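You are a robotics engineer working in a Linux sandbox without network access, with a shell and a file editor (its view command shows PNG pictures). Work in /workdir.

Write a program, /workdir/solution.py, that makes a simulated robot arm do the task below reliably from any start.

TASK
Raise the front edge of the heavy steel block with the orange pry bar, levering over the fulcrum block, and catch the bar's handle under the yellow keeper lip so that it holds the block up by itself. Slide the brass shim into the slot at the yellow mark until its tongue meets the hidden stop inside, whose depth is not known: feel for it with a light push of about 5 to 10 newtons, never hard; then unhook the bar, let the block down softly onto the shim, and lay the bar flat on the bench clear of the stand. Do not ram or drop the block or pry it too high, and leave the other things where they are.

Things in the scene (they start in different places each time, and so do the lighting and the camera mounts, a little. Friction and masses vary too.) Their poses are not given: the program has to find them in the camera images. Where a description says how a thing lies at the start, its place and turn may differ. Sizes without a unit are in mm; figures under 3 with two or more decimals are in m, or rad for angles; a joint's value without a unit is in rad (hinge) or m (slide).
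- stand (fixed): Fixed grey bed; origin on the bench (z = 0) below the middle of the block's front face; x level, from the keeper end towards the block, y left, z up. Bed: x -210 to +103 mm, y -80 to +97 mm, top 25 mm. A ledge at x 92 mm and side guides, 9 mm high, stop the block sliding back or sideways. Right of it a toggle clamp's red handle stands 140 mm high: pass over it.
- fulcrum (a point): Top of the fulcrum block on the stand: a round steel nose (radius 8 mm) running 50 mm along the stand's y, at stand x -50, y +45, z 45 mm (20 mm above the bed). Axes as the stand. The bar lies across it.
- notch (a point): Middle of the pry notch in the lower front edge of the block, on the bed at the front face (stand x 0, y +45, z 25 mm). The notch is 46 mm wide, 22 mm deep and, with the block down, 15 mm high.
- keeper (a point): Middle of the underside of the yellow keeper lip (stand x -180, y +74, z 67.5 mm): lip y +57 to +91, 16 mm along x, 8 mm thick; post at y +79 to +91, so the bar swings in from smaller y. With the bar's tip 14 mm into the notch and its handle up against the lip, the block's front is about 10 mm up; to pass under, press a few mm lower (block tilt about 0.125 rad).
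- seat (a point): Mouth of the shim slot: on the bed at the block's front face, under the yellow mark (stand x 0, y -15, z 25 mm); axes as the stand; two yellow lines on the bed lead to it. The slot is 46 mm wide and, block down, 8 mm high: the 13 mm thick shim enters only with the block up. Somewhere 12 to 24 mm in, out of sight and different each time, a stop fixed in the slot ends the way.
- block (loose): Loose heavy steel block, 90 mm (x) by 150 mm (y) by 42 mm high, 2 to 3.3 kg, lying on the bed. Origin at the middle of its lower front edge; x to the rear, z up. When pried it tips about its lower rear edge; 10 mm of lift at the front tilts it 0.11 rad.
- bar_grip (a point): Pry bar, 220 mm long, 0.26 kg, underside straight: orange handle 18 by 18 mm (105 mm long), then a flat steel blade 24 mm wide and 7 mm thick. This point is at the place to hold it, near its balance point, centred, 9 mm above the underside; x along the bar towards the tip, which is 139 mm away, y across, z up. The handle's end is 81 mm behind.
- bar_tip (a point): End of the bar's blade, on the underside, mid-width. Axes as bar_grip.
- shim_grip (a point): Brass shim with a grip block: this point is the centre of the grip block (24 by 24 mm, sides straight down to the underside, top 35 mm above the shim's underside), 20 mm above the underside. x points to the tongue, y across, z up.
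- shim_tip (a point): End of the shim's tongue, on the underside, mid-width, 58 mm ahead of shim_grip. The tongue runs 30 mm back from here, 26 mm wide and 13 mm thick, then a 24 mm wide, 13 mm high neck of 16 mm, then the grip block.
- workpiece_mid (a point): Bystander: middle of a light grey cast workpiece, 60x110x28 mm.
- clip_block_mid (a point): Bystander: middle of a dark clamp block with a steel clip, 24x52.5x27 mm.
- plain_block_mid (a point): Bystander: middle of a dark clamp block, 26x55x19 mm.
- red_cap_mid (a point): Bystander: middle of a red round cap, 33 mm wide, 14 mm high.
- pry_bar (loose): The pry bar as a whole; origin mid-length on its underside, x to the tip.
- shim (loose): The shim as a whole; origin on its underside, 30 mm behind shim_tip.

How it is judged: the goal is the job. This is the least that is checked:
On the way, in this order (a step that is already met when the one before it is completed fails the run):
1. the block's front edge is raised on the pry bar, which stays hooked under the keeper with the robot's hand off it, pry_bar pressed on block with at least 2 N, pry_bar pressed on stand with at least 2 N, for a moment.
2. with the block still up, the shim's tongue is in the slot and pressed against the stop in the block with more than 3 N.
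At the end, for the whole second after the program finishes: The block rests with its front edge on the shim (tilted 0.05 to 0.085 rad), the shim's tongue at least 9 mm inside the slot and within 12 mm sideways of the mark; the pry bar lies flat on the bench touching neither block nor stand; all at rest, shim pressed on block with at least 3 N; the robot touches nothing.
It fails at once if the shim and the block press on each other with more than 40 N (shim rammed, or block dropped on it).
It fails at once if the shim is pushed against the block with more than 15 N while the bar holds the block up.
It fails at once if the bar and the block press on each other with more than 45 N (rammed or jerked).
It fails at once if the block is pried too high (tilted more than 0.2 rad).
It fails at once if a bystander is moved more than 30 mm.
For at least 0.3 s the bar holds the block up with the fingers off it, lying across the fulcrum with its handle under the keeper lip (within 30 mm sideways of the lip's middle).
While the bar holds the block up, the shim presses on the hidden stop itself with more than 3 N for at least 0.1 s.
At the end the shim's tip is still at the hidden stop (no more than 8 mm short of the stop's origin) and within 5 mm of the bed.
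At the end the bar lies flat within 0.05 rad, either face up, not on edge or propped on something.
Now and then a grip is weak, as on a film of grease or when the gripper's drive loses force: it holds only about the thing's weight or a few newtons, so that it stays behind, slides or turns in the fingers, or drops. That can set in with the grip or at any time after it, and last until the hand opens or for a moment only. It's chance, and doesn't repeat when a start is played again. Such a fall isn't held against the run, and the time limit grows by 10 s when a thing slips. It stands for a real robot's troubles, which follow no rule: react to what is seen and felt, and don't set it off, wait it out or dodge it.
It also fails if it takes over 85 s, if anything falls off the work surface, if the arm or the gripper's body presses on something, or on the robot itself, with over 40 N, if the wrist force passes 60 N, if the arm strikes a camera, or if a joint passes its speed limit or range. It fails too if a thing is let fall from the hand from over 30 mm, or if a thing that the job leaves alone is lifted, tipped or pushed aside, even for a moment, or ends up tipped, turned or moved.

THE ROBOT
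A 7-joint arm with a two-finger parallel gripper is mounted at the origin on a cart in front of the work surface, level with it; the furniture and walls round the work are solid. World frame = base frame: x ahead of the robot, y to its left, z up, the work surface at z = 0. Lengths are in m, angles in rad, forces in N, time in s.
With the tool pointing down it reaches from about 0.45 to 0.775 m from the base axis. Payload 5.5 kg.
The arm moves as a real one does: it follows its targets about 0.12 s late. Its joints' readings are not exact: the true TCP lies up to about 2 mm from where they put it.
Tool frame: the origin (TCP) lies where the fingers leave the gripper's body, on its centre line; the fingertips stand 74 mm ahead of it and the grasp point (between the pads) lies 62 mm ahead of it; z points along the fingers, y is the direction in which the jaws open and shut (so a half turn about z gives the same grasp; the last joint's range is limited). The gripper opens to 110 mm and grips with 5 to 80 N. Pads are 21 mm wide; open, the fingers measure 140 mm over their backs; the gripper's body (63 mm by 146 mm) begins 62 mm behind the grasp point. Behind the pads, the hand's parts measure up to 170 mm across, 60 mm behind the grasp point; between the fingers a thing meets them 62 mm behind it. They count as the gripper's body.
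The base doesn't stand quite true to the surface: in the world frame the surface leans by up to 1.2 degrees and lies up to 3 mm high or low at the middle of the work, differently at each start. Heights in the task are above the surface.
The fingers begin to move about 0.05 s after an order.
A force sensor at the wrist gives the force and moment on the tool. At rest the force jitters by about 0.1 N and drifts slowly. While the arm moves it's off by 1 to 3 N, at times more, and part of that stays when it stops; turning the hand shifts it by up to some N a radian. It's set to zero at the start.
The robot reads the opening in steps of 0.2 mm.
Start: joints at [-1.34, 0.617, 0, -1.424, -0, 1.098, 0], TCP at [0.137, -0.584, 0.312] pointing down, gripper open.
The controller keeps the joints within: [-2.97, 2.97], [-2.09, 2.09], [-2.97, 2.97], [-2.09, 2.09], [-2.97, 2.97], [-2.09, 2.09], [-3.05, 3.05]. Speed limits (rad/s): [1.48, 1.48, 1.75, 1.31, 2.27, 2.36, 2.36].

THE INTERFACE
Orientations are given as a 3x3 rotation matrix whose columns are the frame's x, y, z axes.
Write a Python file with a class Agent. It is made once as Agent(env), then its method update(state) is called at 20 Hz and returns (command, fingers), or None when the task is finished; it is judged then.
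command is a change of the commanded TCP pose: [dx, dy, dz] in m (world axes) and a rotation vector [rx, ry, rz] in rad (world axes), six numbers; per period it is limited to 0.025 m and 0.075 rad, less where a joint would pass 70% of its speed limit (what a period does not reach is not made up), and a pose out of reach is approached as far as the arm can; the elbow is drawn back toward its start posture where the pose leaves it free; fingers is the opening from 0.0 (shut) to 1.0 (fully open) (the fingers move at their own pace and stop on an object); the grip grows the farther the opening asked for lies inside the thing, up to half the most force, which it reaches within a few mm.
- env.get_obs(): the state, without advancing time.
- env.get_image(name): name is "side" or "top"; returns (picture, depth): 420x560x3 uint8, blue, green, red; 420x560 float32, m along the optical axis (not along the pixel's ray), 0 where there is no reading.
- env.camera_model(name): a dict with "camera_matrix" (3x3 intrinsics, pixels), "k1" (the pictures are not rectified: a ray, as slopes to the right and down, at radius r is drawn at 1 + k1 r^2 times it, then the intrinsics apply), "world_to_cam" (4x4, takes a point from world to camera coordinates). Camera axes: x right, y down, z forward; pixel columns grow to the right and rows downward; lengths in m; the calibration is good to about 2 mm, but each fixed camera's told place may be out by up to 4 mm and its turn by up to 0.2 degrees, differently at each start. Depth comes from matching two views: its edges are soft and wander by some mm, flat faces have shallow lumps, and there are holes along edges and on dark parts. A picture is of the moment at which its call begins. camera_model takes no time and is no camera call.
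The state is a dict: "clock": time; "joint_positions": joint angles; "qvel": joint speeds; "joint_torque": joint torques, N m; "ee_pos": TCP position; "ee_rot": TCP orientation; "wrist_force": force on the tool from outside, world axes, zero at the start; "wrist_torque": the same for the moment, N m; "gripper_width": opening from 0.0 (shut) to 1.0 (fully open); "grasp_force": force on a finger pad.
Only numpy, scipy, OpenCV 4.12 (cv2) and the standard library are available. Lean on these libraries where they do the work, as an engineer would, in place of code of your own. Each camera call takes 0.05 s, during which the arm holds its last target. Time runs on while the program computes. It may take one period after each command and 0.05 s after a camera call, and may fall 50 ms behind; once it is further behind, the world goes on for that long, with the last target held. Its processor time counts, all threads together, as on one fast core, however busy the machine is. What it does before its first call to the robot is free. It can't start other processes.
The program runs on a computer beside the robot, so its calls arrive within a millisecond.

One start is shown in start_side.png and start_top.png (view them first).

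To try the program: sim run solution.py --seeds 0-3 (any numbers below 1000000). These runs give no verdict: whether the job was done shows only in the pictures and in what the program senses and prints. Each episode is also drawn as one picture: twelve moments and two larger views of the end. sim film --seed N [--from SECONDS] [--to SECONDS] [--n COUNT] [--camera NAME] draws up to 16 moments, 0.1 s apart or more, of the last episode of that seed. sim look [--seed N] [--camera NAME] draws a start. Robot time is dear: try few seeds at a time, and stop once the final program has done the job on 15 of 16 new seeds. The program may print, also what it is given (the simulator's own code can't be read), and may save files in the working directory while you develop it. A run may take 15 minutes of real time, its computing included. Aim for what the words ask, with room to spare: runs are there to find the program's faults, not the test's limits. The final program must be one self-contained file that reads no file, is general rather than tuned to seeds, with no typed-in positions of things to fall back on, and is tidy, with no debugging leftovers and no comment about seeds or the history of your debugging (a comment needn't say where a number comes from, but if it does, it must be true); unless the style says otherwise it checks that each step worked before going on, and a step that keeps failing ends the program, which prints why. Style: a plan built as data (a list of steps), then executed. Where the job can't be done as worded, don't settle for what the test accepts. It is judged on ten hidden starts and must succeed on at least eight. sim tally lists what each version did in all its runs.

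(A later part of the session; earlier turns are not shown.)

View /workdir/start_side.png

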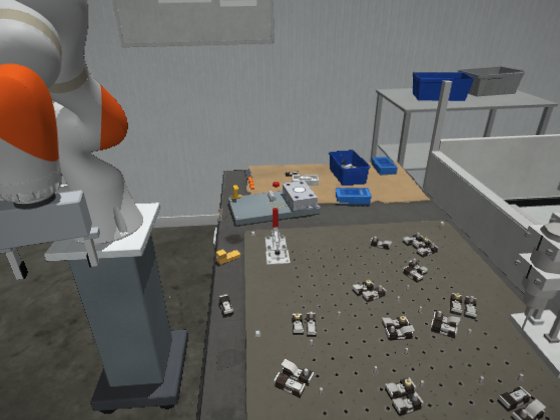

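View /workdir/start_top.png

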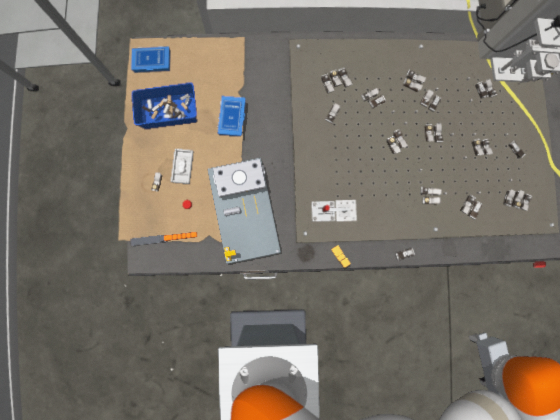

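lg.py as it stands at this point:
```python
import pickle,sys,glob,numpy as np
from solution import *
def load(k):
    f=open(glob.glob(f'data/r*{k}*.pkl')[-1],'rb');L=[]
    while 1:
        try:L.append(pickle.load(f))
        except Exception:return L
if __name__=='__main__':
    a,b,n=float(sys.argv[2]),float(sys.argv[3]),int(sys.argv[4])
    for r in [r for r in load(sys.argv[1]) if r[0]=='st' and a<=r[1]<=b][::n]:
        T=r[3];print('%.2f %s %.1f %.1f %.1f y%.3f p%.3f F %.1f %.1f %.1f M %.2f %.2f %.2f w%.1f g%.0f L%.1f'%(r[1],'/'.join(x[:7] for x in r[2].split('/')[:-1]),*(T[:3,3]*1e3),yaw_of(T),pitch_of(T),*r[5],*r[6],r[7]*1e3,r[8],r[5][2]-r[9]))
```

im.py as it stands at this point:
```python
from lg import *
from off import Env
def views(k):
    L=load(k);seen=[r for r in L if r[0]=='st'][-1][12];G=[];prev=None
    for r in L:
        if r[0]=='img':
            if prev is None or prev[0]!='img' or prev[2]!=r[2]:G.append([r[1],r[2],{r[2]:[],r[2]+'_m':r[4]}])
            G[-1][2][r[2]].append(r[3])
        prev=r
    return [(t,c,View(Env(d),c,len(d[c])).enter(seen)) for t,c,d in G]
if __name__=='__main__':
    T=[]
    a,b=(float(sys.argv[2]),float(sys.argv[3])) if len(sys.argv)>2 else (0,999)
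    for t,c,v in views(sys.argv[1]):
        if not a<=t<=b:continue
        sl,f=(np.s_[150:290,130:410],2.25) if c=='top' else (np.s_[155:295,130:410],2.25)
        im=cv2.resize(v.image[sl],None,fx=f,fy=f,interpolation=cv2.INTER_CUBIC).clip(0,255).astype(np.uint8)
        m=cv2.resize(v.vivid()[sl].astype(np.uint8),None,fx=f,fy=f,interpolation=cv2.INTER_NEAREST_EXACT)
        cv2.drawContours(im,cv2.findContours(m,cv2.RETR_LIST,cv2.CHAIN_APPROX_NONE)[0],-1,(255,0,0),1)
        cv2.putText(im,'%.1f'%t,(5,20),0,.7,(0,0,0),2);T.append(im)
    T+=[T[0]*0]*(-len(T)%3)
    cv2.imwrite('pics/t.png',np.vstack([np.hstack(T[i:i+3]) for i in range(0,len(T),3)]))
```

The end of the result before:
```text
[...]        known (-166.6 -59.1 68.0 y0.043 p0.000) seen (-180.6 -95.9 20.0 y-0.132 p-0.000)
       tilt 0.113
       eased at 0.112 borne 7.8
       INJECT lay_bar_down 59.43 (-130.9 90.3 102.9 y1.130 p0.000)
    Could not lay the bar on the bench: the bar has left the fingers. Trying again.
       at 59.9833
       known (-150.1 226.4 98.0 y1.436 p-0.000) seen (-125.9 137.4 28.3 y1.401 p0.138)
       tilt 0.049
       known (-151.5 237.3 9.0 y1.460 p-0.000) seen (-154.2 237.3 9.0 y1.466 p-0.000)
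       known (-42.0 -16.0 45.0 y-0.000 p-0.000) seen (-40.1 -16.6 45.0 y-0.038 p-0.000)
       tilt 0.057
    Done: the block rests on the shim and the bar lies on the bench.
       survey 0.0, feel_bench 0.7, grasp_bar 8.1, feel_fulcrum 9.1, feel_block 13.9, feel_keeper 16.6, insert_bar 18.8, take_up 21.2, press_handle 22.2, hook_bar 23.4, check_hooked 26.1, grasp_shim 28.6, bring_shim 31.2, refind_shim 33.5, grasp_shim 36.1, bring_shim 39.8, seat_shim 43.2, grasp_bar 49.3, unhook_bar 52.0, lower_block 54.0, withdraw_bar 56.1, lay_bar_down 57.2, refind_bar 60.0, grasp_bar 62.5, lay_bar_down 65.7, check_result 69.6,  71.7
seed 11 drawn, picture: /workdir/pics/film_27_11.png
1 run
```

```bash
cd /workdir; k=43699_12797; python3 lg.py $k 16 31 5; python3 lg.py $k 32 34.2 3;  python3 lg.py $k 40.2 48 5; python3 im.py $k
```

View /workdir/pics/t.png

```text
16.03 grasp_b/grasp/creep -90.1 6.8 40.3 y1.367 p-0.000 F -0.2 0.3 0.3 M 0.02 -0.01 -0.01 w36.1 g0 L0.0
16.28 grasp_b/grasp/wait -90.2 6.8 39.0 y1.367 p0.000 F -0.1 -0.0 0.5 M -0.01 0.00 -0.01 w36.1 g0 L0.4
16.53 grasp_b/grasp/wait -90.1 6.8 39.0 y1.367 p-0.000 F -0.1 0.1 0.5 M 0.01 0.00 0.02 w25.6 g0 L0.5
16.78 grasp_b/grasp/wait -90.1 6.8 39.0 y1.367 p-0.000 F 0.1 0.1 0.7 M -0.01 0.01 -0.02 w17.8 g40 L1.2
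17.03 improve/carry_b/carry/move -90.4 6.7 43.5 y1.367 p0.000 F -0.2 -0.4 -4.4 M -0.10 0.03 -0.01 w17.8 g40 L-2.1
17.28 improve/carry_b/carry/move -90.2 6.8 75.5 y1.367 p0.000 F 0.1 0.1 -2.5 M -0.08 0.03 -0.01 w17.8 g40 L-0.1
17.53 improve/carry_b/carry/wait -90.0 6.8 101.2 y1.367 p-0.000 F -0.3 0.2 -1.0 M -0.09 0.03 0.01 w17.8 g40 L-0.8
17.83 improve/carry_b/carry/move -90.7 6.7 102.9 y1.361 p0.000 F -0.3 -0.4 -2.8 M -0.10 0.00 -0.00 w17.8 g40 L-2.1
18.08 improve/carry_b/carry/move -99.3 6.3 102.9 y1.255 p-0.000 F -0.4 0.1 -2.7 M -0.10 0.00 0.02 w17.8 g40 L-2.8
18.33 improve/carry_b/carry/move -118.3 5.4 102.9 y1.026 p0.000 F 1.1 0.3 -2.1 M -0.09 0.04 0.02 w17.8 g40 L2.7
18.58 improve/carry_b/carry/move -142.3 4.3 102.9 y0.735 p0.001 F -0.5 -0.5 -1.2 M -0.06 0.10 -0.01 w17.8 g40 L-1.4
18.83 improve/carry_b/carry/move -164.5 3.2 102.9 y0.465 p0.001 F 0.2 1.1 -2.1 M -0.06 0.14 -0.01 w17.8 g40 L-0.5
19.08 improve/carry_b/carry/move -178.8 2.5 102.9 y0.291 p0.000 F -1.1 0.1 -2.4 M -0.04 0.17 -0.01 w17.8 g40 L-2.7
19.33 improve/set_dow/move -182.0 2.4 101.5 y0.251 p-0.004 F 0.8 0.9 -0.6 M -0.05 0.11 -0.01 w17.8 g40 L3.3
19.58 improve/set_dow/move -181.9 2.4 80.2 y0.250 p-0.059 F -0.8 -0.5 -1.9 M -0.06 0.25 -0.01 w17.8 g40 L-2.2
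19.83 improve/set_dow/creep -176.1 3.0 57.2 y0.250 p-0.112 F 0.3 -0.2 -4.0 M -0.08 0.32 -0.00 w17.8 g40 L-4.3
20.08 improve/set_dow/creep -175.0 3.1 53.0 y0.250 p-0.117 F -0.4 0.4 -1.8 M -0.08 0.34 -0.02 w17.8 g40 L-1.8
20.33 improve/set_dow/creep -175.0 3.1 49.7 y0.250 p-0.117 F 0.0 -0.2 -1.9 M -0.09 0.34 0.01 w17.8 g40 L-0.9
20.58 improve/set_dow/creep -175.0 3.1 46.5 y0.250 p-0.117 F -0.2 0.5 -2.2 M -0.10 0.35 -0.00 w17.8 g40 L-2.0
20.83 improve/set_dow/creep -175.0 3.1 44.1 y0.250 p-0.117 F -0.2 -0.1 -2.4 M -0.08 0.34 -0.00 w17.8 g40 L-2.7
21.08 improve/release/wait -174.9 3.1 43.4 y0.250 p-0.117 F -0.6 -0.0 3.5 M -0.11 0.48 -0.02 w17.8 g40 L10.3
21.33 improve/grasp_b/grasp/travel/move -174.9 3.1 43.2 y0.250 p-0.118 F -0.3 -0.2 0.3 M -0.03 0.18 0.00 w26.9 g0 L0.5
21.58 improve/grasp_b/grasp/travel/move -174.5 3.1 59.8 y0.250 p-0.116 F -1.4 -0.7 -2.5 M -0.05 0.20 -0.01 w35.9 g0 L-2.8
21.83 improve/grasp_b/grasp/travel/move -171.0 3.8 104.2 y0.250 p-0.117 F -2.7 -1.4 2.9 M -0.07 0.30 -0.01 w36.1 g0 L2.6
22.08 improve/grasp_b/grasp/travel/move -142.7 11.0 107.2 y0.250 p-0.117 F 2.4 0.7 2.9 M -0.00 0.00 -0.02 w36.1 g0 L11.0
22.33 improve/grasp_b/grasp/travel/move -138.5 12.1 67.7 y0.250 p-0.116 F -1.4 -0.8 -1.3 M -0.05 0.19 0.00 w36.1 g0 L-1.6
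22.58 improve/grasp_b/grasp/travel/settle/wait -138.8 12.1 50.6 y0.250 p-0.116 F -0.3 -0.4 -0.3 M -0.03 0.18 -0.01 w36.1 g0 L-0.6
22.83 improve/grasp_b/grasp/travel/settle/move -140.1 11.9 50.5 y0.250 p-0.118 F 1.0 0.0 0.0 M -0.02 0.12 -0.01 w36.1 g0 L2.4
23.08 improve/grasp_b/grasp/travel/settle/wait -147.1 11.2 51.1 y0.250 p-0.123 F -0.5 -0.3 0.3 M -0.04 0.20 -0.03 w36.1 g0 L-0.0
23.33 improve/grasp_b/grasp/creep -147.4 11.2 50.9 y0.250 p-0.123 F -0.3 -0.1 0.5 M -0.05 0.19 -0.03 w36.1 g0 L0.7
23.58 improve/grasp_b/grasp/creep -147.4 11.2 49.1 y0.250 p-0.123 F -0.1 -0.1 0.2 M -0.04 0.19 -0.01 w36.1 g0 L0.5
23.83 improve/grasp_b/grasp/mean_ef/wait -147.4 11.2 47.3 y0.250 p-0.123 F 0.0 0.2 -0.3 M -0.04 0.21 0.01 w36.1 g0 L0.5
24.08 improve/grasp_b/grasp/wait -147.4 11.2 47.1 y0.250 p-0.123 F 0.1 0.1 -0.2 M -0.05 0.19 -0.01 w31.5 g0 L-0.0
24.33 improve/grasp_b/grasp/wait -147.4 11.2 47.1 y0.250 p-0.123 F -0.2 -0.1 0.7 M -0.08 0.22 -0.01 w17.6 g40 L1.1
24.58 feel_fu/carry_b/carry/move -147.5 11.2 47.3 y0.250 p-0.121 F 0.0 0.0 -2.9 M -0.06 0.27 0.00 w17.6 g40 L-2.8
24.83 feel_fu/carry_b/carry/move -147.5 11.2 59.4 y0.250 p-0.058 F -0.5 1.2 -2.5 M -0.02 0.14 -0.03 w17.6 g40 L-2.3
25.08 feel_fu/carry_b/carry/wait -147.2 11.3 70.5 y0.250 p-0.003 F -0.4 -0.1 -2.3 M 0.00 0.03 -0.02 w17.6 g40 L-2.2
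25.38 feel_fu/carry_b/carry/move -147.6 13.6 70.9 y0.231 p0.000 F 0.4 -0.7 -2.7 M -0.07 0.04 -0.00 w17.6 g40 L-2.3
25.63 feel_fu/move -148.5 23.8 70.9 y0.158 p0.000 F -0.1 0.5 -1.7 M 0.04 0.04 -0.01 w17.6 g40 L-1.6
25.88 feel_fu/settle/wait -148.6 24.7 63.7 y0.150 p0.000 F -0.5 0.2 -3.2 M -0.02 0.06 -0.01 w17.6 g40 L-3.1
26.13 feel_fu/creep -148.5 24.7 62.4 y0.150 p0.000 F -0.3 0.2 -2.1 M -0.02 0.05 -0.00 w17.6 g40 L-1.9
26.43 feel_fu/creep -148.5 24.7 61.6 y0.150 p0.000 F -0.1 0.0 -2.4 M -0.00 0.06 -0.01 w17.6 g40 L-2.2
26.68 feel_fu/creep -148.5 24.7 60.1 y0.150 p0.000 F -0.3 0.1 -2.0 M -0.02 0.04 -0.01 w17.6 g40 L-1.9
26.93 feel_fu/creep -148.5 24.7 58.6 y0.150 p-0.000 F -0.5 -0.1 -0.0 M 0.03 -0.12 -0.01 w17.6 g40 L0.2
27.18 feel_bl/move -148.4 24.7 59.0 y0.150 p-0.000 F -0.1 0.4 -2.2 M 0.03 -0.11 -0.02 w17.6 g40 L-2.1
27.43 feel_bl/touch/wait -148.4 24.7 68.6 y0.150 p-0.000 F -0.3 0.2 -1.6 M 0.02 0.04 -0.03 w17.6 g40 L-1.5
27.68 feel_bl/touch/creep -148.5 24.7 69.6 y0.150 p0.000 F -0.6 0.0 -2.5 M 0.01 0.06 -0.02 w17.6 g40 L-2.4
27.93 feel_bl/touch/creep -146.8 24.7 69.6 y0.150 p0.000 F -0.5 0.1 -2.4 M 0.01 0.02 -0.02 w17.6 g40 L-2.2
28.18 feel_bl/touch/creep -144.6 24.7 69.6 y0.150 p0.000 F -0.5 -0.2 -2.3 M -0.01 0.03 -0.02 w17.6 g40 L-2.1
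28.43 feel_bl/touch/creep -142.3 24.7 69.6 y0.150 p0.000 F -0.2 0.0 -2.2 M 0.00 0.03 -0.00 w17.6 g40 L-2.0
28.68 feel_bl/touch/creep -140.6 24.7 69.5 y0.150 p0.001 F -3.5 0.3 -1.8 M 0.05 0.77 0.05 w17.6 g40 L-1.7
28.93 feel_ke/move -143.9 24.7 69.6 y0.150 p0.000 F -0.7 -0.1 -2.5 M 0.01 0.07 -0.01 w17.6 g40 L-2.3
29.18 feel_ke/move -145.9 29.1 70.6 y0.116 p0.000 F -0.5 -1.0 -2.4 M -0.02 0.02 -0.01 w17.6 g40 L-2.3
29.43 feel_ke/touch/wait -145.6 37.7 72.5 y0.054 p0.000 F -0.4 0.4 -2.2 M 0.03 0.05 -0.01 w17.6 g40 L-2.1
29.68 feel_ke/touch/creep -145.6 38.1 72.6 y0.050 p0.000 F -0.4 -0.4 -2.7 M -0.01 0.03 -0.00 w17.6 g40 L-2.5
29.93 feel_ke/touch/creep -145.6 40.2 72.6 y0.050 p0.000 F -0.1 -0.6 -2.6 M 0.02 0.04 -0.00 w17.6 g40 L-2.4
30.18 feel_ke/touch/creep -145.6 42.4 72.6 y0.050 p0.000 F -0.5 0.3 -2.6 M 0.00 0.03 -0.02 w17.6 g40 L-2.5
30.43 feel_ke/touch/creep -145.6 44.7 72.6 y0.050 p0.000 F -0.5 -0.3 -2.6 M 0.03 0.04 -0.01 w17.6 g40 L-2.4
30.68 insert_/move -134.3 49.5 72.6 y0.050 p0.000 F -0.2 0.2 -2.4 M 0.01 0.03 -0.01 w17.6 g40 L-2.2
30.93 insert_/move -133.8 48.7 73.4 y0.049 p0.023 F -1.1 0.2 -2.7 M 0.01 0.02 -0.02 w17.6 g40 L-2.6
32.03 insert_/move -126.0 40.6 83.9 y0.037 p0.294 F 1.2 0.8 2.6 M 0.25 -1.04 -0.00 w17.6 g40 L-2.2
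32.18 insert_/move -125.3 40.5 83.7 y0.037 p0.294 F 0.5 0.0 2.8 M 0.07 -0.92 -0.01 w17.6 g40 L-2.1
32.33 insert_/move -123.3 40.5 83.0 y0.037 p0.294 F 0.5 -0.3 2.7 M 0.06 -0.90 -0.03 w17.6 g40 L-2.2
32.48 insert_/move -120.4 40.5 82.0 y0.037 p0.294 F 0.5 -0.4 2.5 M 0.06 -0.90 -0.02 w17.6 g40 L-2.4
32.63 insert_/move -116.9 40.5 80.9 y0.037 p0.294 F 0.5 0.4 2.9 M 0.04 -0.87 -0.02 w17.6 g40 L-1.9
32.78 insert_/move -113.6 40.5 79.7 y0.037 p0.294 F 0.4 -0.0 2.8 M 0.04 -0.86 -0.02 w17.6 g40 L-2.0
32.93 insert_/move -111.1 40.5 78.8 y0.037 p0.294 F -1.3 0.1 2.1 M 0.03 -0.70 -0.01 w17.6 g40 L-2.8
33.08 take_up/take_up/rock_to/move -109.6 40.5 78.3 y0.037 p0.294 F -1.3 -0.6 2.1 M 0.02 -0.69 -0.03 w17.6 g40 L-2.8
33.23 take_up/take_up/rock_to/move -109.2 40.5 78.0 y0.037 p0.292 F -1.1 -0.1 1.7 M 0.05 -0.67 -0.01 w17.6 g40 L-3.1
33.38 take_up/take_up/rock_to/move -109.7 40.5 76.9 y0.037 p0.276 F -0.9 0.1 0.4 M 0.04 -0.60 -0.00 w17.6 g40 L-3.5
33.53 take_up/take_up/rock_to/move -110.6 40.4 74.8 y0.037 p0.246 F 0.8 -0.4 0.4 M 0.01 -0.64 -0.01 w17.6 g40 L0.1
33.68 take_up/take_up/rock_to/move -111.7 40.4 72.4 y0.037 p0.210 F 0.5 0.5 -0.0 M 0.02 -0.63 -0.01 w17.6 g40 L-1.3
33.83 take_up/take_up/rock_to/move -112.6 40.3 70.3 y0.037 p0.179 F 0.7 -0.3 0.1 M 0.05 -0.58 -0.01 w17.6 g40 L-0.5
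33.98 take_up/take_up/rock_to/mean_ef/wait -113.0 40.3 69.3 y0.037 p0.162 F 1.6 -0.1 6.0 M 0.03 -0.35 -0.02 w17.6 g40 L7.6
34.13 refind_/let_go/wait -113.0 40.3 69.1 y0.037 p0.159 F 2.3 0.2 6.0 M 0.08 -0.41 -0.02 w17.6 g40 L8.6
40.23 grasp_b/grasp/wait -119.4 40.1 76.8 y0.038 p0.245 F -0.5 0.1 0.4 M 0.00 -0.37 -0.01 w31.5 g0 L0.2
40.48 grasp_b/grasp/wait -119.4 40.0 76.8 y0.038 p0.245 F -0.3 -0.5 0.1 M -0.04 -0.37 0.01 w17.4 g40 L-0.0
40.73 insert_/move -119.3 40.0 76.8 y0.038 p0.245 F -0.7 -0.2 0.1 M -0.05 -0.36 0.00 w17.4 g40 L-0.1
40.98 insert_/move -117.6 40.1 78.5 y0.037 p0.269 F -0.2 0.1 -1.7 M -0.00 -0.52 -0.03 w17.4 g40 L-1.8
41.23 take_up/take_up/rock_to/move -115.5 40.2 80.2 y0.037 p0.293 F -0.1 -0.1 -1.9 M -0.01 -0.54 -0.01 w17.4 g40 L-1.1
41.48 take_up/take_up/rock_to/move -116.0 40.2 79.0 y0.037 p0.277 F -0.2 -0.6 -1.7 M -0.01 -0.52 -0.02 w17.4 g40 L-1.4
41.73 take_up/take_up/rock_to/move -117.7 40.1 75.0 y0.037 p0.222 F 0.6 -0.6 5.9 M -0.03 -0.11 -0.01 w17.4 g40 L7.9
41.98 take_up/take_up/rock_to/move -119.1 40.1 71.4 y0.037 p0.171 F 3.1 -0.2 4.3 M -0.01 -0.56 -0.02 w17.4 g40 L8.1
42.23 press_h/rock_to/move -119.3 40.1 70.5 y0.037 p0.159 F 3.3 0.3 4.1 M 0.01 -0.72 -0.04 w17.4 g40 L6.1
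42.48 press_h/rock_to/move -119.6 40.0 69.8 y0.037 p0.150 F 1.9 0.1 4.6 M -0.00 -0.33 -0.03 w17.4 g40 L7.7
42.73 press_h/rock_to/move -120.6 40.0 66.4 y0.037 p0.104 F 0.8 -0.7 4.6 M -0.03 -0.12 -0.03 w17.4 g40 L7.3
42.98 press_h/rock_to/move -121.7 40.0 62.2 y0.037 p0.045 F 2.2 0.2 6.5 M 0.05 -0.11 -0.06 w17.4 g40 L12.3
43.23 press_h/rock_to/mean_ef/wait -122.3 40.0 59.6 y0.037 p0.008 F 3.8 -0.1 6.1 M -0.00 -0.40 -0.05 w17.4 g40 L12.2
43.53 hook_ba/swing_h/move -122.3 40.0 59.4 y0.037 p0.004 F 4.3 -0.1 5.9 M 0.01 -0.44 -0.05 w17.4 g40 L12.9
43.78 hook_ba/swing_h/move -122.5 41.1 59.3 y0.028 p0.004 F 1.1 -1.7 5.7 M -0.38 0.10 -0.03 w17.4 g40 L11.5
44.03 hook_ba/swing_h/move -122.6 45.4 59.2 y-0.004 p0.005 F -1.1 -2.4 5.8 M -0.42 0.53 -0.04 w17.4 g40 L11.3
44.28 hook_ba/swing_h/move -122.4 51.4 59.2 y-0.048 p0.005 F -1.1 -3.2 6.1 M -0.43 0.51 -0.07 w17.4 g40 L11.4
44.53 hook_ba/swing_h/move -122.2 56.8 59.2 y-0.088 p0.005 F -0.5 -2.3 6.7 M -0.47 0.44 -0.09 w17.4 g40 L12.7
44.78 hook_ba/swing_h/wait -122.0 59.6 59.2 y-0.108 p0.005 F -0.0 -2.5 6.2 M -0.47 0.38 -0.09 w17.4 g40 L12.7
45.03 hook_ba/_e/ease_ha -122.0 59.8 59.3 y-0.110 p0.006 F 0.1 -2.6 5.5 M -0.52 0.32 -0.08 w17.4 g40 L11.4
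45.28 hook_ba/_e/ease_ha -121.9 59.8 59.9 y-0.110 p0.015 F -0.5 -2.5 6.1 M -0.50 0.37 -0.09 w17.4 g40 L11.0
45.53 hook_ba/_e/ease_ha -121.8 59.8 60.7 y-0.110 p0.024 F -0.2 -2.3 6.3 M -0.49 0.37 -0.08 w17.4 g40 L12.2
45.78 hook_ba/_e/ease_ha -121.6 59.8 61.4 y-0.110 p0.034 F -0.6 -2.6 6.2 M -0.46 0.37 -0.07 w17.4 g40 L11.0
46.03 hook_ba/_e/ease_ha -121.4 59.8 62.1 y-0.110 p0.044 F -0.8 -2.4 6.3 M -0.44 0.38 -0.07 w17.4 g40 L10.7
46.28 hook_ba/_e/ease_ha -121.3 59.9 62.8 y-0.110 p0.054 F -0.8 -2.2 6.9 M -0.41 0.38 -0.09 w17.4 g40 L11.2
46.53 hook_ba/_e/ease_ha -121.1 59.9 63.5 y-0.110 p0.064 F -0.8 -2.2 6.4 M -0.42 0.35 -0.08 w17.4 g40 L10.4
46.78 hook_ba/_e/ease_ha -120.9 59.9 64.2 y-0.110 p0.074 F -0.7 -1.8 4.8 M -0.40 0.29 -0.09 w17.4 g40 L8.6
47.03 hook_ba/_e/ease_ha -120.7 59.9 64.9 y-0.111 p0.084 F -0.6 -1.9 4.0 M -0.38 0.26 -0.08 w17.4 g40 L7.9
47.28 hook_ba/_e/ease_ha -120.5 59.9 65.6 y-0.111 p0.094 F -0.7 -1.1 4.0 M -0.34 0.26 -0.08 w17.4 g40 L7.7
47.53 hook_ba/_e/ease_ha -120.3 59.9 66.4 y-0.111 p0.104 F -0.9 -1.8 4.1 M -0.33 0.27 -0.09 w17.4 g40 L7.2
47.78 refind_/let_go/wait -120.3 59.9 66.3 y-0.111 p0.104 F -0.5 -1.8 4.2 M -0.28 0.13 -0.08 w17.4 g40 L6.7
```

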